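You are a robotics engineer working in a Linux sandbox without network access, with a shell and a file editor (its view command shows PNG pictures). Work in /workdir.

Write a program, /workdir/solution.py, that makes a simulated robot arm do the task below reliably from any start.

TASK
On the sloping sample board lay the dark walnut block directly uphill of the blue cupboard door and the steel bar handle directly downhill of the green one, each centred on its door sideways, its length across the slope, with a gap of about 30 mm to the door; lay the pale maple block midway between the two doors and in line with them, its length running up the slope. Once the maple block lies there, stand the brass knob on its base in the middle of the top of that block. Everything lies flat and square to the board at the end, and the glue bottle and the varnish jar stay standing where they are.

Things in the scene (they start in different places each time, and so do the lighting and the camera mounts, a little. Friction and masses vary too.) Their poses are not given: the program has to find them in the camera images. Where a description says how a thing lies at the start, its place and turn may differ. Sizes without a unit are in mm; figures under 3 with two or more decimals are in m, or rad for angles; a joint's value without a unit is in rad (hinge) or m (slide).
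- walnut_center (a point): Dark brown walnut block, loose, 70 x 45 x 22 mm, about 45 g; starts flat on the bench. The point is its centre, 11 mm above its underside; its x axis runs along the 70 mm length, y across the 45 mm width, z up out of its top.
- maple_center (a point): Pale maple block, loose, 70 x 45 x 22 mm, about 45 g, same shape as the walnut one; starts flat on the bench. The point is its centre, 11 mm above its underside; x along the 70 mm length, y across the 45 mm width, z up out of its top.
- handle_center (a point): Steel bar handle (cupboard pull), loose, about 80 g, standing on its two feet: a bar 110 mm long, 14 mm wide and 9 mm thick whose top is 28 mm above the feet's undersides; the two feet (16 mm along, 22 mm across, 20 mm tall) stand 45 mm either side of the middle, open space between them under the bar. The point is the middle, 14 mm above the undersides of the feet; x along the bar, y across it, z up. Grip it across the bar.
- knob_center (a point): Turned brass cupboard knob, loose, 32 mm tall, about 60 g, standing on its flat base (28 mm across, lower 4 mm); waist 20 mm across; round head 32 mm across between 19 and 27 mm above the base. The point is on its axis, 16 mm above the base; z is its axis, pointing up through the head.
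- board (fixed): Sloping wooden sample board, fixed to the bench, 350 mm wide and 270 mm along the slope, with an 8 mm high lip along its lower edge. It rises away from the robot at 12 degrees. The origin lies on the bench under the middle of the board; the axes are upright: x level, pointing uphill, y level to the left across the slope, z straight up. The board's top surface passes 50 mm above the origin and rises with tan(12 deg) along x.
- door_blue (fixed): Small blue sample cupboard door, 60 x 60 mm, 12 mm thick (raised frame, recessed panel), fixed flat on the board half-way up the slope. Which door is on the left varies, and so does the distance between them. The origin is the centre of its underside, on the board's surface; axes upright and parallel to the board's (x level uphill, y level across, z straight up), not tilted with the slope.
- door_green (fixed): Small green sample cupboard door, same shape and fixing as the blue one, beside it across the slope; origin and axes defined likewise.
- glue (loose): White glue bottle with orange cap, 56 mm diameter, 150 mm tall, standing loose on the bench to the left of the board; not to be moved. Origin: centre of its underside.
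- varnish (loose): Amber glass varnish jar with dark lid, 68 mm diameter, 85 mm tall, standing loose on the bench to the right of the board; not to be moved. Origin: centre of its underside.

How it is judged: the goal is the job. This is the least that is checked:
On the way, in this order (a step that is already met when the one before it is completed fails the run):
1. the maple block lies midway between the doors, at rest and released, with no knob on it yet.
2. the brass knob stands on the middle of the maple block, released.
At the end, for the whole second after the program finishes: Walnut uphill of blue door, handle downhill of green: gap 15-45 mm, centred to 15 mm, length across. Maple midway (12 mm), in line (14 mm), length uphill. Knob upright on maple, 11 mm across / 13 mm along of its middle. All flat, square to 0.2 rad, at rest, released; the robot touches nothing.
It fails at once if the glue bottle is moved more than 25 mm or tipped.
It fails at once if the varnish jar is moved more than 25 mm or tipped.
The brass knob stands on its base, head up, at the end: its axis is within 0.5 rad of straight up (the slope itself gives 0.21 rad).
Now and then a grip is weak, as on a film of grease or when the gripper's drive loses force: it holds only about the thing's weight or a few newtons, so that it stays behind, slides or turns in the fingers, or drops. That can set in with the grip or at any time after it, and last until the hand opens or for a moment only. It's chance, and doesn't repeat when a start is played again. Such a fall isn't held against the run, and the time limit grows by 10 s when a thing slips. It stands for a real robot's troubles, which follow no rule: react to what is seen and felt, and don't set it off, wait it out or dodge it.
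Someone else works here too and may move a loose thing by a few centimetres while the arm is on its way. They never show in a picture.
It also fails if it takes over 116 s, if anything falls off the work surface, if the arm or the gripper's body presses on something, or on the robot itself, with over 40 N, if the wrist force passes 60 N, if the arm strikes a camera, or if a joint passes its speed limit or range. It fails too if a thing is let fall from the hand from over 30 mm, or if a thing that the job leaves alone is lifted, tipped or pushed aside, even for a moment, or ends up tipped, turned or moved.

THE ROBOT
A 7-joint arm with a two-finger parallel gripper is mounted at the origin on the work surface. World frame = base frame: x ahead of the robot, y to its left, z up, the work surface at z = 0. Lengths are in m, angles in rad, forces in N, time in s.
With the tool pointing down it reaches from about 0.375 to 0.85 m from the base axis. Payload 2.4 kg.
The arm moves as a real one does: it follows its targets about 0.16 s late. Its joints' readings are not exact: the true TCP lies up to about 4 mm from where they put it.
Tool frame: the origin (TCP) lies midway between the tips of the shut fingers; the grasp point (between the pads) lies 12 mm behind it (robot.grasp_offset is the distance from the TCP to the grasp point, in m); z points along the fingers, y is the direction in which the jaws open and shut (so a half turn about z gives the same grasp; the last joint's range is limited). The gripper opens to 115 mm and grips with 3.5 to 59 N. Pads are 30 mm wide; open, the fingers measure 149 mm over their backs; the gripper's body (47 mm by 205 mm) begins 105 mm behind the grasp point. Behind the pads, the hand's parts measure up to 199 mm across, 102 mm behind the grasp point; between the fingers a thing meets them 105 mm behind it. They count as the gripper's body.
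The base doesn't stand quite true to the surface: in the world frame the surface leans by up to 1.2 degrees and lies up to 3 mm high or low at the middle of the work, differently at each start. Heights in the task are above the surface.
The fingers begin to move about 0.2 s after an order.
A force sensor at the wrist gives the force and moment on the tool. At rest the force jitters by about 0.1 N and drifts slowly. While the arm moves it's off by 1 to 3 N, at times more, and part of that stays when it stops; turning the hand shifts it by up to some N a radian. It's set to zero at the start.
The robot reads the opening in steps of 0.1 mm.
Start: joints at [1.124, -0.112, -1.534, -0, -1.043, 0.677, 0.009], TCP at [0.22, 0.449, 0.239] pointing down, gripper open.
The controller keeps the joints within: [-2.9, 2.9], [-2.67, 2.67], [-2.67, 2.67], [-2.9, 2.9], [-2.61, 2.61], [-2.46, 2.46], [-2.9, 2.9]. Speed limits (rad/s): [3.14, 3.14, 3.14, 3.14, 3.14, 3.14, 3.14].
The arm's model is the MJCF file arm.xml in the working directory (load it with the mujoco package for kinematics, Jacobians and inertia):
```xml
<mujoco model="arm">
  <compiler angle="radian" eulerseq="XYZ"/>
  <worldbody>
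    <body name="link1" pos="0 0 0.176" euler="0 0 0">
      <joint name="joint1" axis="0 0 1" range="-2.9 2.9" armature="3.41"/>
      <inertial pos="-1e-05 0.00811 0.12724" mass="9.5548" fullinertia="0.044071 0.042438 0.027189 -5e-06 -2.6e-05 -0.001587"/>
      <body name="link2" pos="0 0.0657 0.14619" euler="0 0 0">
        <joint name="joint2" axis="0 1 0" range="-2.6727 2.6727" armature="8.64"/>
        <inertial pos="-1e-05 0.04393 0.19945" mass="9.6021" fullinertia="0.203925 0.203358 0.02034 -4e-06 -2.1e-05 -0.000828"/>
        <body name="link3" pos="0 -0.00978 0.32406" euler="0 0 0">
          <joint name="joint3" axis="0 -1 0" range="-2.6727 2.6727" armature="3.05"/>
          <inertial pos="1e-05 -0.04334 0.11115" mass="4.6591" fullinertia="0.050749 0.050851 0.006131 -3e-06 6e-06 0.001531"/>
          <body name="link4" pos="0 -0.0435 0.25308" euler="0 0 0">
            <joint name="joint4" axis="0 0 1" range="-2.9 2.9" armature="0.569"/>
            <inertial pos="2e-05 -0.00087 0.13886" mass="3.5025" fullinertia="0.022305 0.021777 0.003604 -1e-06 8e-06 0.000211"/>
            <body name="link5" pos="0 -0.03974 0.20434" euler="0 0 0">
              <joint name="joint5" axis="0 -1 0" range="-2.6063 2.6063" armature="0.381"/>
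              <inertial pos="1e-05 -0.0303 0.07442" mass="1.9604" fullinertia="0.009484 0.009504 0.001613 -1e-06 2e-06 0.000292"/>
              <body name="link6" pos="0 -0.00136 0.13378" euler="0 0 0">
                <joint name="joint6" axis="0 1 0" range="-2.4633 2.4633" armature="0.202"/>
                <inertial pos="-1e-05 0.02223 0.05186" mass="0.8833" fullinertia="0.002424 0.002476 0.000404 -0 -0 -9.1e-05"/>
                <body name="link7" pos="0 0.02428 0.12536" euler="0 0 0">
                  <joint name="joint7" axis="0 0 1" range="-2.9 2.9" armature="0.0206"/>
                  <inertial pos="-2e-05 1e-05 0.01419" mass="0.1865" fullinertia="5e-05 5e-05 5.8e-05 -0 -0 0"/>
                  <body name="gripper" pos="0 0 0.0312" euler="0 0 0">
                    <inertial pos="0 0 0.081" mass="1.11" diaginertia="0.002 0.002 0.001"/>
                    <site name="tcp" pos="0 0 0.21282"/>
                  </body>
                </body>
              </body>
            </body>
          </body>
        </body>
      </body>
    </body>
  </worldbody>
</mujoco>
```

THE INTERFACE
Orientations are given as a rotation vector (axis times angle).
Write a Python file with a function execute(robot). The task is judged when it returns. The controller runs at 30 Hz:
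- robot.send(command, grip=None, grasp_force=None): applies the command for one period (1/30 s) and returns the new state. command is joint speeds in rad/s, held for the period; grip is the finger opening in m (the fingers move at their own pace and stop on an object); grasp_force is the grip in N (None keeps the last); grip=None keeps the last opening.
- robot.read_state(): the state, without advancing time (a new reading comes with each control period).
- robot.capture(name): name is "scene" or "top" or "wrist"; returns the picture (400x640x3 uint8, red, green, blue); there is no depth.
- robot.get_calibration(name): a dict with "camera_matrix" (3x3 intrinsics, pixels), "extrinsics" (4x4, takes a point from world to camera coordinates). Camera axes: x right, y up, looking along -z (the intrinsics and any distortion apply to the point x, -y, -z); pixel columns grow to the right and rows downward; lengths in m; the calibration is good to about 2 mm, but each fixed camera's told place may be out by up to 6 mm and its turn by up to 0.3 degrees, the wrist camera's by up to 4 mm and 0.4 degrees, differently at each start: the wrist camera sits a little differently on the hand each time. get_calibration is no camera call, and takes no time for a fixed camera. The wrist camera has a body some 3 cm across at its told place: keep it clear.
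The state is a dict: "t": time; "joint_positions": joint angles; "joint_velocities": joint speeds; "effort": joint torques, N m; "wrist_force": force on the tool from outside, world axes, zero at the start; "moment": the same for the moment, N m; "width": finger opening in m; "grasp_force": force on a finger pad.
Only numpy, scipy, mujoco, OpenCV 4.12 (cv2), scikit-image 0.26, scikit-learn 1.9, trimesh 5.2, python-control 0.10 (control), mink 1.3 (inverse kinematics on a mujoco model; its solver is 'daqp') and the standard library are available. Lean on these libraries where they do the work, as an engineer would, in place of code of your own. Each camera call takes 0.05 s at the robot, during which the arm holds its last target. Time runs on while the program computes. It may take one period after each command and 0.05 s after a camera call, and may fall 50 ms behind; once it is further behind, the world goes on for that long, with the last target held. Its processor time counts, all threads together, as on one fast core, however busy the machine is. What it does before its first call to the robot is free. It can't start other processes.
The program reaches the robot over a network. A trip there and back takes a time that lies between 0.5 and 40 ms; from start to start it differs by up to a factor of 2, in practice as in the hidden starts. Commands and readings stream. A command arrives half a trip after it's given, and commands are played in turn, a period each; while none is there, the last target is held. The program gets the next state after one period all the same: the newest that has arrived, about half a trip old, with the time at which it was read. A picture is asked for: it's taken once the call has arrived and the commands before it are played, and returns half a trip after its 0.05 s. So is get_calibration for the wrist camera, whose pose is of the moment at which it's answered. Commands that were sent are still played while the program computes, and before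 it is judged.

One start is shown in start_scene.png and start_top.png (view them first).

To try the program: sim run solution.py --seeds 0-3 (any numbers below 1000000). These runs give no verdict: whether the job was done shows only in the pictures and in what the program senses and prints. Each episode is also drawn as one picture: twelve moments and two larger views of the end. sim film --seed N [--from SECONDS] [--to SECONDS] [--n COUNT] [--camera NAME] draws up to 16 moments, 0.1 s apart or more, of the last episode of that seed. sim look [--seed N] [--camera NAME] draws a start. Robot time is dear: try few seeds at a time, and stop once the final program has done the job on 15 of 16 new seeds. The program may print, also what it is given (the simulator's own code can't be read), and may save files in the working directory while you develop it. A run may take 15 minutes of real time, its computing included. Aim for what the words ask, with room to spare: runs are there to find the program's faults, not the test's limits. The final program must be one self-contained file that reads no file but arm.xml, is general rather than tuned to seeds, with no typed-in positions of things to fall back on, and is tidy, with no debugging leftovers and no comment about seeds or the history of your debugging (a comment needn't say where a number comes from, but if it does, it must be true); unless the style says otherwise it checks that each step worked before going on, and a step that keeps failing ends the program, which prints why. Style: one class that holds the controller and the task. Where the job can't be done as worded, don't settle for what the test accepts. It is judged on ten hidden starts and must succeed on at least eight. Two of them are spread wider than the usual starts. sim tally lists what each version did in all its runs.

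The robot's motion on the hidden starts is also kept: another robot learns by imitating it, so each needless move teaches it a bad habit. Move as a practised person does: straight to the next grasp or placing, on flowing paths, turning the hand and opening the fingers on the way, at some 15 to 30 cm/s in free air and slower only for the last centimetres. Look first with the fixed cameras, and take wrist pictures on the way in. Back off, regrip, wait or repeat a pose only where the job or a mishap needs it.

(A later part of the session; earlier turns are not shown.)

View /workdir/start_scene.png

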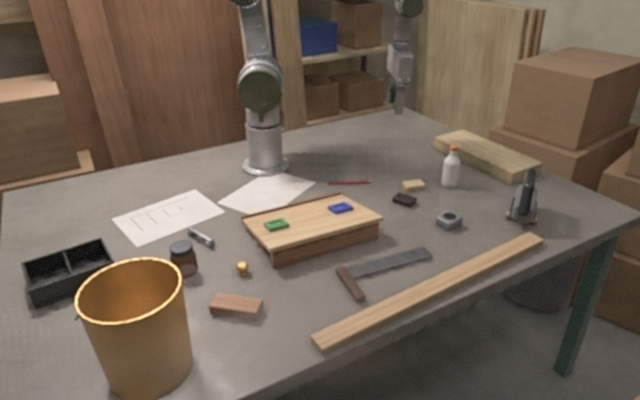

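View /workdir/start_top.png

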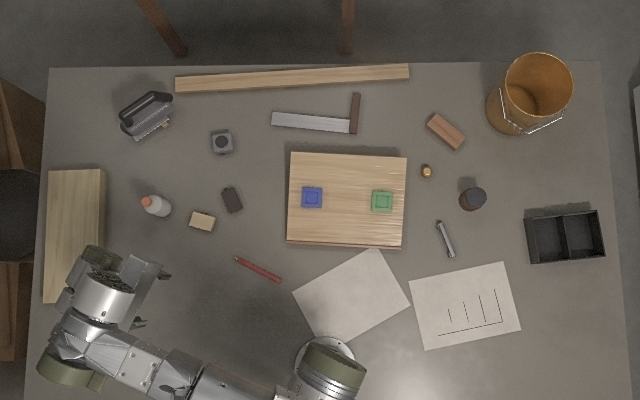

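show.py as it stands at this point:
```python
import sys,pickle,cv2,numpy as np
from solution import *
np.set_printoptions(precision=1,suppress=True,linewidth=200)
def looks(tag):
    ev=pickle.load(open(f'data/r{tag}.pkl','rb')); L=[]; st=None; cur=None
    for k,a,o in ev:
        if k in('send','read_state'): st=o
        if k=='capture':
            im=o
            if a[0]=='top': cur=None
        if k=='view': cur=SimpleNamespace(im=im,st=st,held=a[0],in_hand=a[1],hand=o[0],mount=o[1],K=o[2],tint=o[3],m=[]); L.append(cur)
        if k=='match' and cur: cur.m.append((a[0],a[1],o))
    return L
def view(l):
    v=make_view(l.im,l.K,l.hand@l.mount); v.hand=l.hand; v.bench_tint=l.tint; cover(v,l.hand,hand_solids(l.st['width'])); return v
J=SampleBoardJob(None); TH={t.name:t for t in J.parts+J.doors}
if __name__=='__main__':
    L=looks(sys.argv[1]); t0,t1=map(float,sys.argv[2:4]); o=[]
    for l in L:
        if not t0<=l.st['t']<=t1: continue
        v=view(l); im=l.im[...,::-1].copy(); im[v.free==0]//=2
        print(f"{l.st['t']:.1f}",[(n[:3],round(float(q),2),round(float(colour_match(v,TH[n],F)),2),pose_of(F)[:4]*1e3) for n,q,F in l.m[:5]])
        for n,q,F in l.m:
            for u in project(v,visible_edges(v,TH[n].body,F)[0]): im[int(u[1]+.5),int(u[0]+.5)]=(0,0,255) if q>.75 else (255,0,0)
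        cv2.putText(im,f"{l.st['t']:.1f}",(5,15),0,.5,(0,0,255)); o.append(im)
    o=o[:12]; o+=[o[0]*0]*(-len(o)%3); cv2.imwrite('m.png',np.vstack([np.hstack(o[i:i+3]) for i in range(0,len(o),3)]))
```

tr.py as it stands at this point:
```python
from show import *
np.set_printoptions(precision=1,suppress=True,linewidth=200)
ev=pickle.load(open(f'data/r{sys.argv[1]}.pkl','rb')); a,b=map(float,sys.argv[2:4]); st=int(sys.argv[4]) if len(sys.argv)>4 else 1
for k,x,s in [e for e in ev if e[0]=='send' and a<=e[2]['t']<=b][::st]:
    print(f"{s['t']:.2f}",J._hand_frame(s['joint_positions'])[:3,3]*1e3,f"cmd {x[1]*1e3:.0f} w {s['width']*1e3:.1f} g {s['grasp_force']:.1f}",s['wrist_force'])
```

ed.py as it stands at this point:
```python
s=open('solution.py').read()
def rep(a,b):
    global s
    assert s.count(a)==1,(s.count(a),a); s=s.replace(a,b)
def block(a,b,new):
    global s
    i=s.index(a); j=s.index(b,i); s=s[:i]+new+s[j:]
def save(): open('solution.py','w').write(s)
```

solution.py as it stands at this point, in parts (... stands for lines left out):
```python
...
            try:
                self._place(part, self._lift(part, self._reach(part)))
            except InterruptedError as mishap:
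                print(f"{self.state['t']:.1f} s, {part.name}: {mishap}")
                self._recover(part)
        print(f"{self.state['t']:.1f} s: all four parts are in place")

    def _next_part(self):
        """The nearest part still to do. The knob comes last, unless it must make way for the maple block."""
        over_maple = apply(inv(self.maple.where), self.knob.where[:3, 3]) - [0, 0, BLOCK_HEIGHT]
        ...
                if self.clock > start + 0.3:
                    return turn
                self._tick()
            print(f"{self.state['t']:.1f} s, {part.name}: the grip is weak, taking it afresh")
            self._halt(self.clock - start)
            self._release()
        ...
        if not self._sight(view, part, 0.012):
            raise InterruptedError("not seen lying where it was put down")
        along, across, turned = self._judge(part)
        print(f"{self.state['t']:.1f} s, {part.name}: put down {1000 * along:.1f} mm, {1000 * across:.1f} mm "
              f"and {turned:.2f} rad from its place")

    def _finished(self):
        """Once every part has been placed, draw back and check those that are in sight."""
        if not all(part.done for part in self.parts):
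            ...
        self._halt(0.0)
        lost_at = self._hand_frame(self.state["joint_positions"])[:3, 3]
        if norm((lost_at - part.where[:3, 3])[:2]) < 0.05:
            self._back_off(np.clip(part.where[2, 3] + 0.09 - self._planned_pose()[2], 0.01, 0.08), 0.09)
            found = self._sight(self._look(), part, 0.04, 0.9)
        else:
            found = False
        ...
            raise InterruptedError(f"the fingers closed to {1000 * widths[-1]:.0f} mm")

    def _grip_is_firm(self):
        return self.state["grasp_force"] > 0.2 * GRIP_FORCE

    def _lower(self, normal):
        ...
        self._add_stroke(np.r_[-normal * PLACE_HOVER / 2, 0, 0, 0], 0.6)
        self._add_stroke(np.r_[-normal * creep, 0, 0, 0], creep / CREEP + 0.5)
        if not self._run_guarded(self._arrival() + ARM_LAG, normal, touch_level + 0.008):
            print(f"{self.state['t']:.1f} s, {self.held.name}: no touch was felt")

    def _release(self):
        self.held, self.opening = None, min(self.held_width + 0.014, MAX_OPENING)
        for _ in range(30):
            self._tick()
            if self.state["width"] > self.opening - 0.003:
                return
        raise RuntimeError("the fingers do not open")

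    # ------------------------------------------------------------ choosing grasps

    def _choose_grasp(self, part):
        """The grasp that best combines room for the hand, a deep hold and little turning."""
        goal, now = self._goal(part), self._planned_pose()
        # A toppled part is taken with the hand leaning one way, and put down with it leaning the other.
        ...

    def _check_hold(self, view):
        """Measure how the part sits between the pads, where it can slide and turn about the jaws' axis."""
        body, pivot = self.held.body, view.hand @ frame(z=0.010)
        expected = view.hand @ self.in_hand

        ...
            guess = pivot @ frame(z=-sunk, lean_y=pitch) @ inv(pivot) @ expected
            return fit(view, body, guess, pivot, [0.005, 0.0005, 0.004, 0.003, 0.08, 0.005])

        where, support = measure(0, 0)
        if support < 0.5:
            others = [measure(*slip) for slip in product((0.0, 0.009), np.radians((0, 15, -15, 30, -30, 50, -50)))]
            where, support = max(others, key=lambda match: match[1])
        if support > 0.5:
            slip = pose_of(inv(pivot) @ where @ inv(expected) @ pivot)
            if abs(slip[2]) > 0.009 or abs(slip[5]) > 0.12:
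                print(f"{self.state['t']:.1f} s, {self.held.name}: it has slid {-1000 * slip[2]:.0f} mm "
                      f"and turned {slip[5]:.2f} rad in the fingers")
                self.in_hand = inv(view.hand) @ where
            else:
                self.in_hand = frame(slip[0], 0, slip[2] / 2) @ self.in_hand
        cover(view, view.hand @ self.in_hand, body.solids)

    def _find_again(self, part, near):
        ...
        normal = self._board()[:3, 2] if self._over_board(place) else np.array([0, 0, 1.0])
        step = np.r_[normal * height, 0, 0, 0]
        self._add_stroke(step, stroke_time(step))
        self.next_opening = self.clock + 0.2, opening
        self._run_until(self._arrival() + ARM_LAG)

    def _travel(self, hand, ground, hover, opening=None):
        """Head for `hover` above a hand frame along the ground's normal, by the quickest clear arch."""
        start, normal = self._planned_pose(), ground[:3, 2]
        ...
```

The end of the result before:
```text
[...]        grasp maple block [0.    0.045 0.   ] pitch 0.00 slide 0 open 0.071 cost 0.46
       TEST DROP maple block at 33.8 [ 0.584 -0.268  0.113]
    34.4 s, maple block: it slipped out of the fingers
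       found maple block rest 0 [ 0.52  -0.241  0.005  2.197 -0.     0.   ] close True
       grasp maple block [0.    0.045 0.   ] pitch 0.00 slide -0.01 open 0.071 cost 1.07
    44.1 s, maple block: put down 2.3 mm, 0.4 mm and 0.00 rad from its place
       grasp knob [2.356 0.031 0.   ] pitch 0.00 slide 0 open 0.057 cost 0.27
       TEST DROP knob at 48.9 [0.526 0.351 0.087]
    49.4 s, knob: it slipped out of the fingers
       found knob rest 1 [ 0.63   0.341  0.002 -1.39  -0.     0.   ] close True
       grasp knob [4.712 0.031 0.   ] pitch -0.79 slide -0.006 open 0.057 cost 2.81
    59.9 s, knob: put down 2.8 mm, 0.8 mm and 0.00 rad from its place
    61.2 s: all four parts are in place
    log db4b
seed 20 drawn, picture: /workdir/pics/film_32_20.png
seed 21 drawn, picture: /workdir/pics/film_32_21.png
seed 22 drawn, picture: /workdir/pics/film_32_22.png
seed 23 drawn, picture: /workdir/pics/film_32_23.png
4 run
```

```bash
cd /workdir; cat > t16.py <<'E'
from show import *
o=[]
for tag,a,b in(('4edf',11,19),('811d',34,42)):
  L=[l for l in looks(tag) if a<l.st['t']<b]
  for l in L:
    v=view(l); im=l.im[...,::-1].copy()
    if l.held:
        for u in project(v,visible_edges(v,TH[l.held].body,l.hand@l.in_hand)[0]): im[int(u[1]+.5),int(u[0]+.5)]=(0,0,255)
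    cv2.putText(im,f"{l.st['t']:.1f} w{l.st['width']*1e3:.1f} g{l.st['grasp_force']:.0f} {pose_of(l.hand)[3:].round(2)}",(5,15),0,.5,(0,0,255)); o.append(im)
o=o[:12]; o+=[o[0]*0]*(-len(o)%3); cv2.imwrite('m.png',np.vstack([np.hstack(o[i:i+3]) for i in range(0,len(o),3)]))
E
python t16.py; python tr.py f1de 17.4 18.3 2
```

View /workdir/m.png

```text
17.42 [ 393.5 -370.7   11.6] cmd 0 w 32.3 g 0.0 [ 0.6 -0.1 -0.4]
17.48 [ 393.5 -370.7   11.6] cmd 0 w 24.5 g 0.0 [ 0.4 -0.  -0.2]
17.55 [ 393.2 -370.4   11.6] cmd 0 w 16.5 g 0.3 [-0.1  1.   0.6]
17.62 [ 393.6 -370.8   11.6] cmd 0 w 13.8 g 20.0 [ 1.  -0.5 -0.9]
17.68 [ 393.6 -370.8   11.5] cmd 0 w 13.8 g 20.0 [ 0.9 -0.3 -0.5]
17.75 [ 393.6 -370.8   11.5] cmd 0 w 13.8 g 20.0 [ 0.5 -0.   1.5]
17.82 [ 393.6 -370.9   11.5] cmd 0 w 14.0 g 5.9 [ 0.9 -0.3  0.3]
17.88 [ 393.6 -370.8   11.4] cmd 0 w 14.0 g 5.3 [ 0.7 -0.5 -0.5]
17.95 [ 393.6 -370.8   11.4] cmd 0 w 14.0 g 5.2 [ 0.6 -0.3 -0. ]
18.02 [ 392.8 -370.    11.9] cmd 0 w 14.0 g 5.2 [ 1.3 -1.7 -2.1]
18.08 [ 389.4 -366.8   16.4] cmd 0 w 14.0 g 5.2 [-0.9  0.1 -2.2]
18.15 [ 389.7 -367.1   26.6] cmd 0 w 14.0 g 5.2 [-0.4  0.4 -0.9]
18.22 [ 391.4 -368.7   40.3] cmd 0 w 6.3 g 0.0 [ 0.6 -0.8 -0.1]
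18.28 [ 391.6 -368.9   54.9] cmd 0 w 1.6 g 0.0 [ 0.3 -1.9 -0. ]
```

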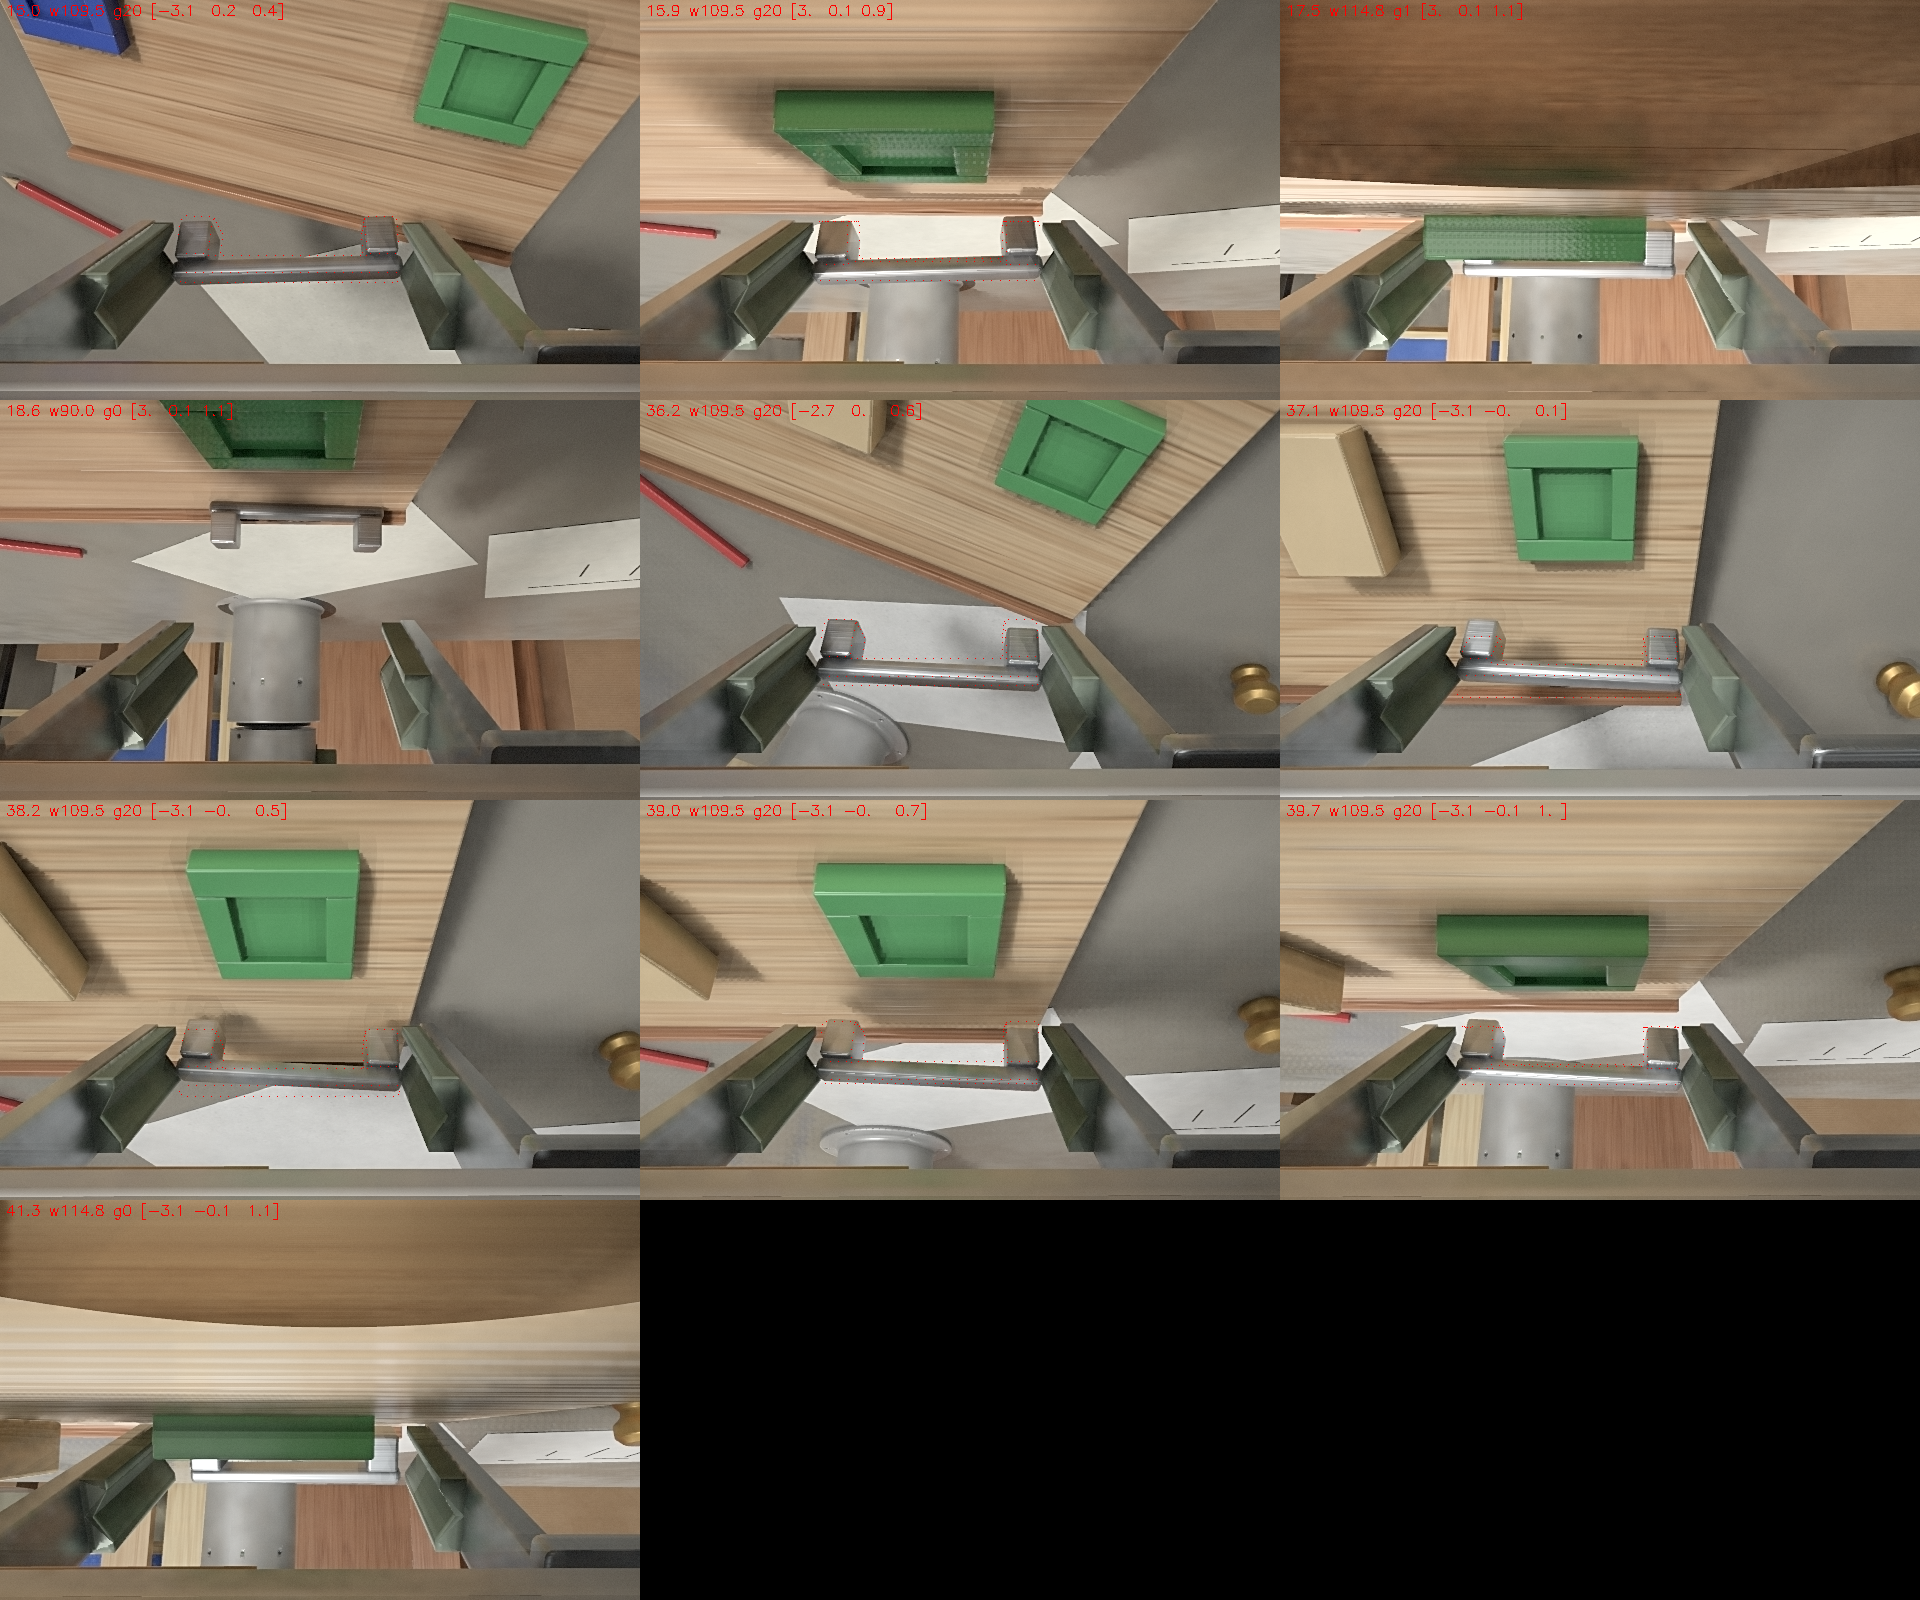

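```bash
cd /workdir; python - <<'E'
from ed import *
rep("> 0.2 * GRIP_FORCE","> 0.5 * GRIP_FORCE")
block("        where, support = measure(0, 0)","        cover(view, view.hand @ self.in_hand",'''        where, support = measure(0, 0)
        if support < 0.55 and upright:
            others = [measure(*slip) for slip in product((0.0, 0.009), np.radians((0, 15, -15, 30, -30)))]
            where, support = max(others, key=lambda match: match[1])
        slip = pose_of(inv(pivot) @ where @ inv(expected) @ pivot)
        if abs(slip[2]) < 0.009 and abs(slip[5]) < 0.15:
            if support > 0.5:
                self.in_hand = frame(slip[0], 0, slip[2] / 2) @ self.in_hand
        elif support > 0.65 and upright and (inv(view.hand) @ where)[2, 2] > np.cos(0.7):
            self._report(self.held, f"slid {-1000 * slip[2]:.0f} mm and turned {slip[5]:.2f} rad in the fingers")
            self.in_hand = inv(view.hand) @ where
''')
rep("body, pivot = self.held.body, view.hand @ frame(z=0.010)","body, upright, pivot = self.held.body, self.held.rest == 0, view.hand @ frame(z=0.010)")
rep('''print(f"{self.state['t']:.1f} s, {part.name}: {mishap}")''','''self._report(part, mishap)''')
rep('''print(f"{self.state['t']:.1f} s, {part.name}: the grip is weak, taking it afresh")''','''self._report(part, "the grip is weak, taking it afresh")''')
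rep('''print(f"{self.state['t']:.1f} s, {self.held.name}: no touch was felt")''','''self._report(self.held, "no touch was felt")''')
block('''        print(f"{self.state['t']:.1f} s, {part.name}: put down''',"    def _finished",'''        self._report(part, f"put down {1000 * along:.1f} mm, {1000 * across:.1f} mm and {turned:.2f} rad off its place")

''')
rep('''    def _next_part(self):''','''    def _report(self, part, event):
        print(f"{self.state['t']:.1f} s, {part.name}: {event}")

    def _next_part(self):''')
rep("0.01, 0.08), 0.09)\n            found = self._sight(self._look(), part, 0.04, 0.9)","0.01, 0.08), opening)\n            found = self._sight(self._look(), part, 0.04, 0.8)")
rep("            self._back_off(np.clip(","            opening = max(self.state[\"width\"], part.grips[0][1] + 0.03)\n            self._back_off(np.clip(")
rep('''        self.next_opening = self.clock + 0.2, opening
        self._run_until(self._arrival() + ARM_LAG)
''','''        self.next_opening = self.clock + 0.2, opening
        self._run_until(self._arrival() + ARM_LAG)
        self._await_opening()
''')
block("    def _release(self):","    # ------------------------------------------------------------ choosing",'''    def _release(self):
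        self.held, self.opening = None, min(self.held_width + 0.014, MAX_OPENING)
        self._await_opening()

    def _await_opening(self):
        for _ in range(60):
            if self.state["width"] > self.opening - 0.003:
                return
            self._tick()
        raise RuntimeError("the fingers do not open")

''')
save()
E
sed -n '/^class SampleBoardJob/,$p' solution.py; awk 'length>120' solution.py
```

```text
class SampleBoardJob:
    """Controller and task. InterruptedError is a mishap to recover from; RuntimeError ends the job."""

    def __init__(self, robot):
        self.robot = robot
        model = mujoco.MjModel.from_xml_path("arm.xml")
        model.jnt_range[:] = np.outer(JOINT_RANGE, (-1, 1))
        self.target, self.sensed = mink.Configuration(model), mink.Configuration(model)
        self.reach_task = mink.FrameTask("tcp", "site", position_cost=1.0, orientation_cost=0.5)
        self.posture_task = mink.PostureTask(model, [0, 0.002, 0.002, 0.01, 0.01, 0.01, 0], gain=0.05)
        self.posture_task.set_target(START_JOINTS)
        self.limits = [mink.ConfigurationLimit(model),
                       mink.VelocityLimit(model, {f"joint{i}": 2.4 for i in range(1, 8)})]
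        self.target.update(START_JOINTS)
        self.origin = hand_pose(self._hand_frame(START_JOINTS))
        self.strokes, self.clock = [], 0.0
        self.opening, self.next_opening = MAX_OPENING, None
        self.state = self.held = self.in_hand = self.held_width = None
        self.forces = deque(maxlen=20)
        self.intrinsics = self.mount = self.wrist_tint = None

        self.walnut, self.maple, self.handle, self.knob = self.parts = make_parts()
        door = shape(box(0.0595, 0.0595, 0, 0.012))
        self.blue, self.green = self.doors = (
            make_thing("blue door", door, (-0.25, -0.7), (-0.12, -0.3), 0.15, np.pi / 2),
            make_thing("green door", door, (-0.5, 0.32), (-0.2, 0.08), 0.13, np.pi / 2))
        # The bottle and the jar are found by their tops, and kept clear of with room for the camera's error.
        self.glue, self.varnish = self.bystanders = (
            make_thing("glue bottle", shape([ring(0.014, 0.13), ring(0.014, 0.15)]), (0.38, 0.22), (0.14, 0.03), 0.07,
                       bulk=np.vstack([ring(0.034 if z < 0.13 else 0.022, z) for z in np.arange(0.015, 0.16, 0.02)])),
            make_thing("varnish jar", shape([ring(0.033, 0.075), ring(0.033, 0.085)]), (-0.05, -0.09), (-0.08, -0.15),
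                       0.06, bulk=np.vstack([ring(0.039, z) for z in (0.01, 0.03, 0.05, 0.07, 0.09)]
                                            + [ring(0.018, 0.09)])))
        self.board_offset = 0.0
        self.clutter = np.empty((0, 3))
        self.bench_heights = {}

    # ------------------------------------------------------------ the task

    def run(self):
        self._survey()
        tries = {part.name: 0 for part in self.parts}
        while not self._finished():
            part = self._next_part()
            tries[part.name] += 1
            if tries[part.name] > MAX_TRIES:
                raise RuntimeError(f"the {part.name} is not in place after {MAX_TRIES} tries")
            try:
                self._place(part, self._lift(part, self._reach(part)))
            except InterruptedError as mishap:
                self._report(part, mishap)
                self._recover(part)
        print(f"{self.state['t']:.1f} s: all four parts are in place")

    def _report(self, part, event):
        print(f"{self.state['t']:.1f} s, {part.name}: {event}")

    def _next_part(self):
        """The nearest part still to do. The knob comes last, unless it must make way for the maple block."""
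        over_maple = apply(inv(self.maple.where), self.knob.where[:3, 3]) - [0, 0, BLOCK_HEIGHT]
        if not self.maple.done and np.all(abs(over_maple) < (0.035, 0.023, 0.010)):
            return self.knob
        hand = self._planned_pose()[:3]
        return min((part for part in self.parts if not part.done),
                   key=lambda part: (part is self.knob, norm(part.where[:3, 3] - hand)))

    def _goal(self, part):
        """The frame at which a part is to lie."""
        if part is self.walnut:
            return self.blue.where @ frame(x=DOOR_SIZE / 2 + DOOR_GAP + 0.0225, yaw=np.pi / 2)
        if part is self.handle:
            return self.green.where @ frame(x=-(DOOR_SIZE / 2 + DOOR_GAP + 0.009), yaw=np.pi / 2)
        if part is self.maple:
            return (self.blue.where + self.green.where) / 2
        return self.maple.where @ frame(z=BLOCK_HEIGHT) if self.maple.done else self.knob.home

    def _judge(self, part, limit=0.007):
        """Note whether a part lies as it should. Returns its errors along, across and in turn."""
        error = pose_of(inv(self._goal(part)) @ part.where)
        turn = wrap(error[3], part.period) if part.period else 0.0
        part.done = bool(abs(error[:2]).max() < limit and abs(error[2]) < 0.012 and abs(turn) < 0.12
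                         and norm(error[4:]) < 0.15 and (part is not self.knob or self.maple.done))
        return error[0], error[1], turn

    def _reach(self, part):
        """Bring the open fingers round a part, following it in the wrist pictures. Returns the grasp."""
        grasp = self._choose_grasp(part)
        self._travel(part.where @ grasp.hand, part.foot, grasp.hover, grasp.opening)
        for look, lead in enumerate((0.7, 0.36, 0.1, 0.1, 0.1)):
            self._run_until(self._arrival() - lead)
            before, view = part.where, self._look()
            crowded = look == 0 and self._neighbour_moved(view, part)
            if self._sight(view, part, 0.07):
                shift = abs(apply(part.where, part.body.corners) - apply(before, part.body.corners))[:, :2].max()
                if shift > 0.02 or crowded:
                    grasp = self._choose_grasp(part)
                self._travel(part.where @ grasp.hand, part.foot, grasp.hover, grasp.opening)
                if look and shift < 0.009:
                    break
            elif look:
                raise InterruptedError("not where it was last seen")
        else:
            raise InterruptedError("it does not lie still")
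        normal = part.foot[:3, 2]
        self._add_stroke(np.r_[-grasp.hover * normal, 0, 0, 0], 0.5 + grasp.hover / (0.03 if part.troubled else 0.07))
        self.next_opening = self._arrival(), 0.0
        if self._run_guarded(self._arrival() + ARM_LAG, normal):
            short = (self._planned_pose()[:3] - (part.where @ grasp.hand)[:3, 3]) @ normal
            if short > 0.008:
                part.blocked.append(grasp.key)
                raise InterruptedError("the fingers met something on the way down")
            # The surface is higher than it looked: ease off it and grip there.
            self._add_stroke(np.r_[0.003 * normal, 0, 0, 0], 0.2)
        return grasp

    def _lift(self, part, grasp):
        """Grip and set off for the part's goal; if the grip fades at once, take it afresh. Returns the turn."""
        for _ in range(3):
            self._close(grasp.width)
            self.held, self.held_width, self.in_hand = part, self.state["width"], inv(grasp.hand)
            turn, start = self._choose_turn(part), self.clock
            self._travel(self._goal(part) @ turn @ inv(self.in_hand), self._goal(part), PLACE_HOVER)
            while self._grip_is_firm():
                if self.clock > start + 0.3:
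                    return turn
                self._tick()
            self._report(part, "the grip is weak, taking it afresh")
            self._halt(self.clock - start)
            self._release()
        raise InterruptedError("the grip stays weak")

    def _place(self, part, turn):
        """Carry the held part to its goal, correcting on the way in, put it down and check it."""
        for look, lead in enumerate((0.75, 0.36, 0.1, 0.1, 0.1)):
            self._run_until(self._arrival() - lead)
            view = self._look()
            self._check_hold(view)
            self._sight_board(view, part)
            before = self._planned_pose()
            self._travel(self._goal(part) @ turn @ inv(self.in_hand), self._goal(part), PLACE_HOVER)
            change = self._planned_pose() - before
            if look and norm(change[:3]) < 0.007 and norm(change[3:]) < 0.1:
                break
        goal = self._goal(part) @ turn
        self._lower(goal[:3, 2])
        self._release()
        part.where = part.foot = goal
        part.rest, part.seen_close = 0, True
        view = self._look()
        if not self._sight(view, part, 0.012):
            raise InterruptedError("not seen lying where it was put down")
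        along, across, turned = self._judge(part)
        self._report(part, f"put down {1000 * along:.1f} mm, {1000 * across:.1f} mm and {turned:.2f} rad off its place")

    def _finished(self):
        """Once every part has been placed, draw back and check those that are in sight."""
        if not all(part.done for part in self.parts):
            return False
        self._back_off(0.11, MAX_OPENING)
        self._check_placed(self._look())
        return all(part.done for part in self.parts)

    def _check_placed(self, view):
        """Check that the parts already placed, as far as they are in sight, still lie as they should."""
        placed = [part for part in (self.knob, self.maple, self.walnut, self.handle) if part.done]
        for part in placed:
            in_sight = visible_edges(view, part.body, part.where)[2] > 0.75
            if in_sight and not self._sight(view, part, 0.05) and colour_match(view, part, part.where) < 0.15:
                self._find_again(part, part.where[:3, 3])
            cover(view, part.where, part.body.solids)
        for part in reversed(placed):
            self._judge(part, 0.010)

    def _recover(self, part):
        """Let go, and find out where the part is now and what it may have hit."""
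        self.held, part.troubled = None, True
        self._halt(0.0)
        lost_at = self._hand_frame(self.state["joint_positions"])[:3, 3]
        if norm((lost_at - part.where[:3, 3])[:2]) < 0.05:
            opening = max(self.state["width"], part.grips[0][1] + 0.03)
            self._back_off(np.clip(part.where[2, 3] + 0.09 - self._planned_pose()[2], 0.01, 0.08), opening)
            found = self._sight(self._look(), part, 0.04, 0.8)
        else:
            found = False
        if not found:
            self._find_again(part, lost_at)
        view = self._look()
        cover(view, part.where, part.body.solids)
        self._check_placed(view)
        self._judge(part)

    # ------------------------------------------------------------ gripping and letting go

    def _close(self, width):
        """Close the fingers until they have stopped, and check that they stopped on the part."""
        self.opening, self.next_opening = 0.0, None
        widths = [self.state["width"]]
        for _ in range(40):
            self._tick()
            widths.append(self.state["width"])
            if widths[-1] < width + 0.004 and np.ptp(widths[-3:]) < 0.0004 or widths[-1] < width - 0.006:
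                break
        if abs(widths[-1] - width) > 0.004:
            raise InterruptedError(f"the fingers closed to {1000 * widths[-1]:.0f} mm")

    def _grip_is_firm(self):
        return self.state["grasp_force"] > 0.5 * GRIP_FORCE

    def _lower(self, normal):
        """Bring the held part down to just above its support, then creep on until it is felt."""
        creep = PLACE_HOVER / 2 + 0.014
        touch_level = self._planned_pose()[:3] @ normal - PLACE_HOVER
        self._add_stroke(np.r_[-normal * PLACE_HOVER / 2, 0, 0, 0], 0.6)
        self._add_stroke(np.r_[-normal * creep, 0, 0, 0], creep / CREEP + 0.5)
        if not self._run_guarded(self._arrival() + ARM_LAG, normal, touch_level + 0.008):
            self._report(self.held, "no touch was felt")

    def _release(self):
        self.held, self.opening = None, min(self.held_width + 0.014, MAX_OPENING)
        self._await_opening()

    def _await_opening(self):
        for _ in range(60):
            if self.state["width"] > self.opening - 0.003:
                return
            self._tick()
        raise RuntimeError("the fingers do not open")

    # ------------------------------------------------------------ choosing grasps

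    def _choose_grasp(self, part):
        """The grasp that best combines room for the hand, a deep hold and little turning."""
        goal, now = self._goal(part), self._planned_pose()
        # A toppled part is taken with the hand leaning one way, and put down with it leaning the other.
        pitches = np.radians((45, -45) if part.rest else (0, 15, -15, 30, -30))
        slides = (0, 0.006, -0.006, 0.009, -0.009) if part.rest else (0, part.slide, -part.slide)
        clearance = 0.004 if part.rest else TIP_CLEARANCE
        options = []
        for key in product(part.grips, pitches, slides):
            (yaw, width, reluctance), pitch, slide = key
            hand = frame(z=part.grip_height, yaw=yaw) @ frame(lean_y=pitch) @ frame(x=slide)
            on_ground = inv(part.foot) @ part.where @ hand
            if abs(on_ground[2, 1]) > 0.15 or on_ground[2, 2] < 0.6:
                continue
            depth = min(part.depths[1], *((f[2, 3] - 0.015 * abs(f[2, 0]) - clearance) / f[2, 2]
                                          for f in (hand, on_ground)))
            hand = hand @ frame(z=-depth)
            pose = hand_pose(part.where @ hand)
            if depth < part.depths[0] or not within_range(part.where @ hand):
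                continue
            onward = min(self._turning(pose, goal @ turn @ hand) for turn in self._turns(part)) if part.period else 0
            if onward == np.inf:
                continue
            cost = (reluctance + 0.4 * abs(pose[3] - now[3]) + onward + 1.5 * abs(pitch) + 0.5 * (slide != 0)
                    + 80 * (part.depths[1] - depth) + 3 * (key in part.blocked))
            for gap, extra in ((0.013, 0.0), (0.007, 0.5)):
                options.append(SimpleNamespace(hand=hand, width=width, opening=min(width + 2 * gap, MAX_OPENING),
                                               cost=cost + extra, key=key))
        obstacles, weights = self._obstacles(part, near=part.foot)
        best = None
        for option in sorted(options, key=lambda option: option.cost):
            if best and option.cost > best.cost:
                break
            way_down = [part.foot @ frame(z=z) @ inv(part.foot) @ part.where @ option.hand for z in (0, 0.02, 0.045)]
            gaps = clearances(way_down, option.opening, obstacles).min(0)
            option.cost += weights @ np.maximum(1 - gaps / 0.012, 0) ** 2
            if gaps[:2].min() > -0.003 and (best is None or option.cost < best.cost):
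                best = option
        if best is None:
            raise RuntimeError(f"there is no room to grasp the {part.name}")
        top = apply(inv(part.foot) @ part.where, part.body.corners)[:, 2].max()
        best.hover = top + 0.018 - clearance
        return best

    @staticmethod
    def _turns(part):
        """The turns of a part that leave it lying the same."""
        return [frame(yaw=yaw) for yaw in np.arange(0, 2 * np.pi, part.period or np.pi / 8)]

    @staticmethod
    def _turning(pose, hand):
        """Cost of turning the hand from a pose to a frame."""
< truncated lines 283-400 >
...calibration["extrinsics"]))
        patch = rectify(view, frame(np.mean(REACH)), (0.25, 0.6), 0.01)[0]
        view.bench_tint = np.median(tint_of(patch).reshape(-1, 2), axis=0)
        return view

    def _look(self):
        """A wrist picture, with the hand's frame at the moment it was taken and the fingers masked out."""
        self._tick()
        before = self.state
        image = self.robot.capture("wrist")
        self.state = after = self.robot.read_state()
        span = max(after["t"] - before["t"], PICTURE_AGE)
        joints = after["joint_positions"] - (after["joint_positions"] - before["joint_positions"]) * PICTURE_AGE / span
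        hand = self._hand_frame(joints)
        view = make_view(image, self.intrinsics, hand @ self.mount)
        view.hand, view.bench_tint = hand, self.wrist_tint
        cover(view, hand, hand_solids(after["width"]))
        return view

    @staticmethod
    def _match(view, thing, stencil, foot):
        """Fit a thing from a guess of its foot frame. Returns how convincing that is, and the frame."""
        where, support = fit(view, thing.body, foot @ stencil.rest, foot, [0.01, 0.01, 0.007, 0.01, 0.01, 0.08])
        share = visible_edges(view, thing.body, where)[2]
        quality = (support + 0.35 * colour_match(view, thing, where)) * min(1, share / 0.45)
        return quality, where @ inv(stencil.rest)

    def _track(self, view, thing, half):
        """The best match of a thing: where it was last seen or, failing that, within `half` of there."""
        stencil, best = thing.stencils[WRIST_STEP][thing.rest], (0.0, thing.foot)
        if thing.seen_close:
            best = self._match(view, thing, stencil, thing.foot)
        for turn in (0.15, np.pi):
            if best[0] > 0.9:
                break
            match = self._match(view, thing, stencil, search(view, thing, stencil, thing.foot, half, turn)[0][1])
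            if match[0] > max(best[0] + 0.15, 0.8 * thing.done):
                best = match
        return best

    def _sight(self, view, part, half, least=0.7):
        """Look for a part near where it is thought to be, and update the map. True if it was seen."""
        stencil = part.stencils[WRIST_STEP][part.rest]
        quality, foot = self._track(view, part, half)
        if quality < least:
            return False
        # The height is taken mostly from the support, as a thing's size in the picture gives it only roughly.
        local = pose_of(inv(part.foot) @ foot)
        height = 0.3 * local[2]
        if not self._over_board(foot[:3, 3]):
            self.bench_heights[part.name] = foot[:3, 3], part.height_error
            height = self._bench_height(foot[:3, 3]) - part.foot[2, 3]
        ray = apply(inv(part.foot), view.eye) - local[:3] - [0, 0, stencil.height]
        yaw = wrap(local[3], stencil.period) if stencil.period else 0.0
        foot = part.foot @ frame(*(local[:3] + ray * (height - local[2]) / ray[2]), yaw)
        offset, first = foot[:3, 3] - part.foot[:3, 3], not part.seen_close
        part.foot, part.where, part.seen_close = foot, foot @ stencil.rest, True
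        if first and norm(offset[:2]) < 0.016:
            self._shift_map(offset)
        return True

    def _neighbour_moved(self, view, part):
        """Look at the parts lying close to one that is to be grasped. True if one is not where it was."""
        for other in self.parts:
            place = other.where[:3, 3]
            if (other is not part and norm(place - part.where[:3, 3]) < 0.13
                    and visible_edges(view, other.body, other.where)[2] > 0.8
                    and self._sight(view, other, 0.05, 0.95) and norm(other.where[:3, 3] - place) > 0.015):
                return True
        return False

    def _sight_board(self, view, part):
        """Refine the doors' places, and that of the maple block if the knob is to go on it."""
        for door in self.doors:
            share = visible_edges(view, door.body, door.where)[2]
            if share < 0.6:
                continue
            quality, where = self._track(view, door, 0.022)
            if quality > 0.95:
                offset, first = where[:3, 3] - door.where[:3, 3], not door.seen_close
                gain = 1 if first else 0.6 if share > 0.75 else 0.25
                door.where, door.seen_close = frame(*gain * offset) @ door.where, True
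                self.bench_heights[door.name] = door.where[:3, 3] - [0, 0, BOARD_HEIGHT], 0.002
                if first:
                    self._shift_map(offset)
        for door in self.doors:
            if not door.seen_close:
                door.where[2, 3] = self._bench_height(door.where[:3, 3]) + BOARD_HEIGHT
        self._square_doors()
        if part is self.knob and self.maple.done and visible_edges(view, self.maple.body, self.maple.where)[2] > 0.6:
            self._sight(view, self.maple, 0.05)
            self._judge(self.maple, 0.010)

    def _check_hold(self, view):
        """Measure how the part sits between the pads, where it can slide and turn about the jaws' axis."""
        body, upright, pivot = self.held.body, self.held.rest == 0, view.hand @ frame(z=0.010)
        expected = view.hand @ self.in_hand

        def measure(sunk, pitch):
            guess = pivot @ frame(z=-sunk, lean_y=pitch) @ inv(pivot) @ expected
            return fit(view, body, guess, pivot, [0.005, 0.0005, 0.004, 0.003, 0.08, 0.005])

        where, support = measure(0, 0)
        if support < 0.55 and upright:
            others = [measure(*slip) for slip in product((0.0, 0.009), np.radians((0, 15, -15, 30, -30)))]
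            where, support = max(others, key=lambda match: match[1])
        slip = pose_of(inv(pivot) @ where @ inv(expected) @ pivot)
        if abs(slip[2]) < 0.009 and abs(slip[5]) < 0.15:
            if support > 0.5:
                self.in_hand = frame(slip[0], 0, slip[2] / 2) @ self.in_hand
        elif support > 0.65 and upright and (inv(view.hand) @ where)[2, 2] > np.cos(0.7):
            self._report(self.held, f"slid {-1000 * slip[2]:.0f} mm and turned {slip[5]:.2f} rad in the fingers")
            self.in_hand = inv(view.hand) @ where
        cover(view, view.hand @ self.in_hand, body.solids)

    def _find_again(self, part, near):
        """Find a part that has got away: from above the point `near`, or else with the arm drawn aside."""
        lookout = frame(*near[:2], 0.21, self._planned_pose()[3])
        for hand in (lookout, self._hand_frame(START_JOINTS)):
            self._travel(hand, np.eye(4), 0.0, MAX_OPENING)
            self._run_until(max(self._arrival() + ARM_LAG, self.clock + 1.2))
            if hand is lookout and self._find_in(self._look(), part, WRIST_STEP, near, 0.2):
                return
            if self._find_in(self._look_down(), part, TOP_STEP, self._board()[:3, 3], (0.32, 0.55)):
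                return
        raise RuntimeError(f"the {part.name} is nowhere to be seen")

    def _find_in(self, view, part, step, centre, half):
        """Search a picture for a part, upright or toppled, on each surface that it can have landed on."""
        grounds = [(frame(*centre[:2], self._bench_height(centre)), half, self._on_bench),
                   (self._board(), np.divide(BOARD_SIZE, 2), None)]
        if part is self.knob:
            grounds.append((self.maple.where @ frame(z=BLOCK_HEIGHT), (0.035, 0.022), None))
        for other in self.parts + self.doors:
            if other is not part and part is not self.knob:
                cover(view, other.where, other.body.solids)
        best = 1.25
        for (ground, extent, allowed), (rest, stencil) in product(grounds, enumerate(part.stencils[step])):
            for score, foot in search(view, part, stencil, ground, extent, allowed=allowed)[:3]:
                quality, foot = self._match(view, part, stencil, foot)
                merit = quality + 0.5 * score - 0.05 * rest
                if merit > best and quality > 0.75 and colour_match(view, part, foot @ stencil.rest) > 0.3:
                    local = pose_of(inv(ground) @ foot)
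                    best, part.rest, part.foot = merit, rest, ground @ frame(*local[:2], 0, local[3])
                    if rest and stencil.period == np.pi and (part.foot @ stencil.rest)[:2, 2] @ part.foot[:2, 3] < 0:
                        part.foot = part.foot @ frame(yaw=np.pi)    # of two like faces, the far one is its top
                    part.where, part.seen_close = part.foot @ stencil.rest, step == WRIST_STEP
        return best > 1.25

    # ------------------------------------------------------------ moving

    def _hand_frame(self, joints):
        self.sensed.update(joints)
        return self.sensed.get_transform_frame_to_world("tcp", "site").as_matrix() @ FLIP

    def _pose_at(self, time, extra=()):
        return self.origin + sum(np.multiply.outer(progress(time - start, duration), step)
                                 for step, start, duration in [*self.strokes, *extra])

    def _planned_pose(self):
        return self.origin + sum(step for step, _, _ in self.strokes)

    def _arrival(self):
        return max([self.clock] + [start + duration for _, start, duration in self.strokes])

    def _add_stroke(self, step, duration):
        self.strokes.append((step, self.clock, duration))

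    def _tick(self):
        """Advance along the strokes, send one command, and check that nothing has left the fingers."""
        self.clock += PERIOD
        if self.next_opening and self.clock >= self.next_opening[0]:
            self.opening, self.next_opening = self.next_opening[1], None
        for stroke in [stroke for stroke in self.strokes if stroke[1] + stroke[2] < self.clock - 1]:
            self.origin = self.origin + stroke[0]
            self.strokes = [other for other in self.strokes if other is not stroke]
        self.reach_task.set_target(mink.SE3.from_matrix(frame(*self._pose_at(self.clock)) @ FLIP))
        speeds = mink.solve_ik(self.target, [self.reach_task, self.posture_task], PERIOD, "daqp", 1e-6,
                               limits=self.limits)
        self.target.integrate_inplace(speeds, PERIOD)
        if norm(self.reach_task.compute_error(self.target)[:3]) > 0.02:
            raise RuntimeError("the arm cannot follow the planned path")
        self.state = self.robot.send(speeds, self.opening, GRIP_FORCE)
        self.forces.append(self.state["wrist_force"])
        if self.held and self.state["width"] < self.held_width - 0.005:
            raise InterruptedError("it slipped out of the fingers")

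    def _run_until(self, time):
        while self.clock < time:
            self._tick()

    def _run_guarded(self, time, normal, touch_level=-np.inf):
        """Run on until `time`, unless something pushes back along `normal`: then stop and return True.

        Below touch_level along the normal a light touch is enough.
        """
        while self.clock < time:
            self._tick()
            push = (self.state["wrist_force"] - np.median(self.forces, axis=0)) @ normal
            low = self._hand_frame(self.state["joint_positions"])[:3, 3] @ normal < touch_level
            if push > (TOUCH_FORCE if low else BUMP_FORCE):
                self._halt(ARM_LAG + PERIOD)
                return True
        return False

    def _halt(self, rewind):
        """Drop the strokes, and take the target back to where it was `rewind` seconds ago."""
        now, earlier = self._pose_at(self.clock), self._pose_at(self.clock - rewind)
        self.origin, self.strokes, self.next_opening = now, [(earlier - now, self.clock, 2 * PERIOD)], None

    def _back_off(self, height, opening):
        """Rise away from the surface below, opening the fingers once they are clear of it."""
        place = self._planned_pose()[:3]
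        normal = self._board()[:3, 2] if self._over_board(place) else np.array([0, 0, 1.0])
        step = np.r_[normal * height, 0, 0, 0]
        self._add_stroke(step, stroke_time(step))
        self.next_opening = self.clock + 0.2, opening
        self._run_until(self._arrival() + ARM_LAG)
        self._await_opening()

    def _travel(self, hand, ground, hover, opening=None):
        """Head for `hover` above a hand frame along the ground's normal, by the quickest clear arch."""
        start, normal = self._planned_pose(), ground[:3, 2]
        end = hand_pose(hand) + np.r_[hover * normal, 0, 0, 0]
        distance, moving = norm((end - start)[:2]), self._arrival() > self.clock
        if moving and distance < 0.02 and norm((end - start)[3:]) < 0.3:
            self._add_stroke(end - start, stroke_time(end - start, 0.1))
            return
        away = self._board()[:3, 2] if self._over_board(start[:3]) else np.array([0, 0, 1.0])
        arch = 0.0 if moving else min(0.03 if self.held else 0.06, 0.5 * distance)
        routes = []
        for extra, (lead, trail) in product((0, 0.025, 0.05, 0.09, 0.14), ((0.3, 0.45), (0.6, 0.7), (1, 1))):
            top = max(start[2] + arch * (start[2] < 0.15), end[2] + arch) + extra
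            up = np.r_[away * (top - start[2]) / away[2], 0, 0, 0]
            down = np.r_[normal * (end[2] - top) / normal[2], 0, 0, 0]
            across = end - start - up - down
            up_time, across_time, down_time = stroke_time(up, 0.22), stroke_time(across), stroke_time(down, 0.2)
            set_off = self.clock + lead * up_time * (up[2] > 0.001)
            arrive = max(set_off + across_time + trail * down_time, set_off + down_time)
            routes.append((arrive, [(up, self.clock, up_time), (across, set_off, across_time),
                                    (down, arrive - down_time, down_time)]))
        obstacles, _ = self._obstacles(self.held)
        load = apply(self.in_hand, self.held.body.corners) if self.held else None
        best = -np.inf, None, None
        for arrive, strokes in sorted(routes, key=lambda route: route[0]):
            times = np.linspace(self.clock, max(arrive, self._arrival()), 28)
            poses = self._pose_at(times, strokes)
            open_time = strokes[1][1] + 0.2
            openings = np.where(times > open_time, opening or self.state["width"], self.state["width"])
            gaps = clearances([frame(*pose) for pose in poses], openings, obstacles, load)
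            # Near either end the gap need only grow from what it is there.
            wanted = np.minimum.reduce([gaps[i] + 0.25 * norm(poses[:, :2] - poses[i, :2], axis=1)[:, None]
                                        for i in (0, -1)]).clip(max=0.022)
            spare = (gaps - wanted).min()
            if spare > best[0] + 0.001:
                best = spare, strokes, open_time
            if spare > -0.004:
                break
        self.strokes += best[1]
        if opening:
            self.next_opening = best[2], opening


def execute(robot):
    cv2.setNumThreads(1)
    try:
        SampleBoardJob(robot).run()
    except RuntimeError as failure:
        print(f"Stopped: {failure}")
```

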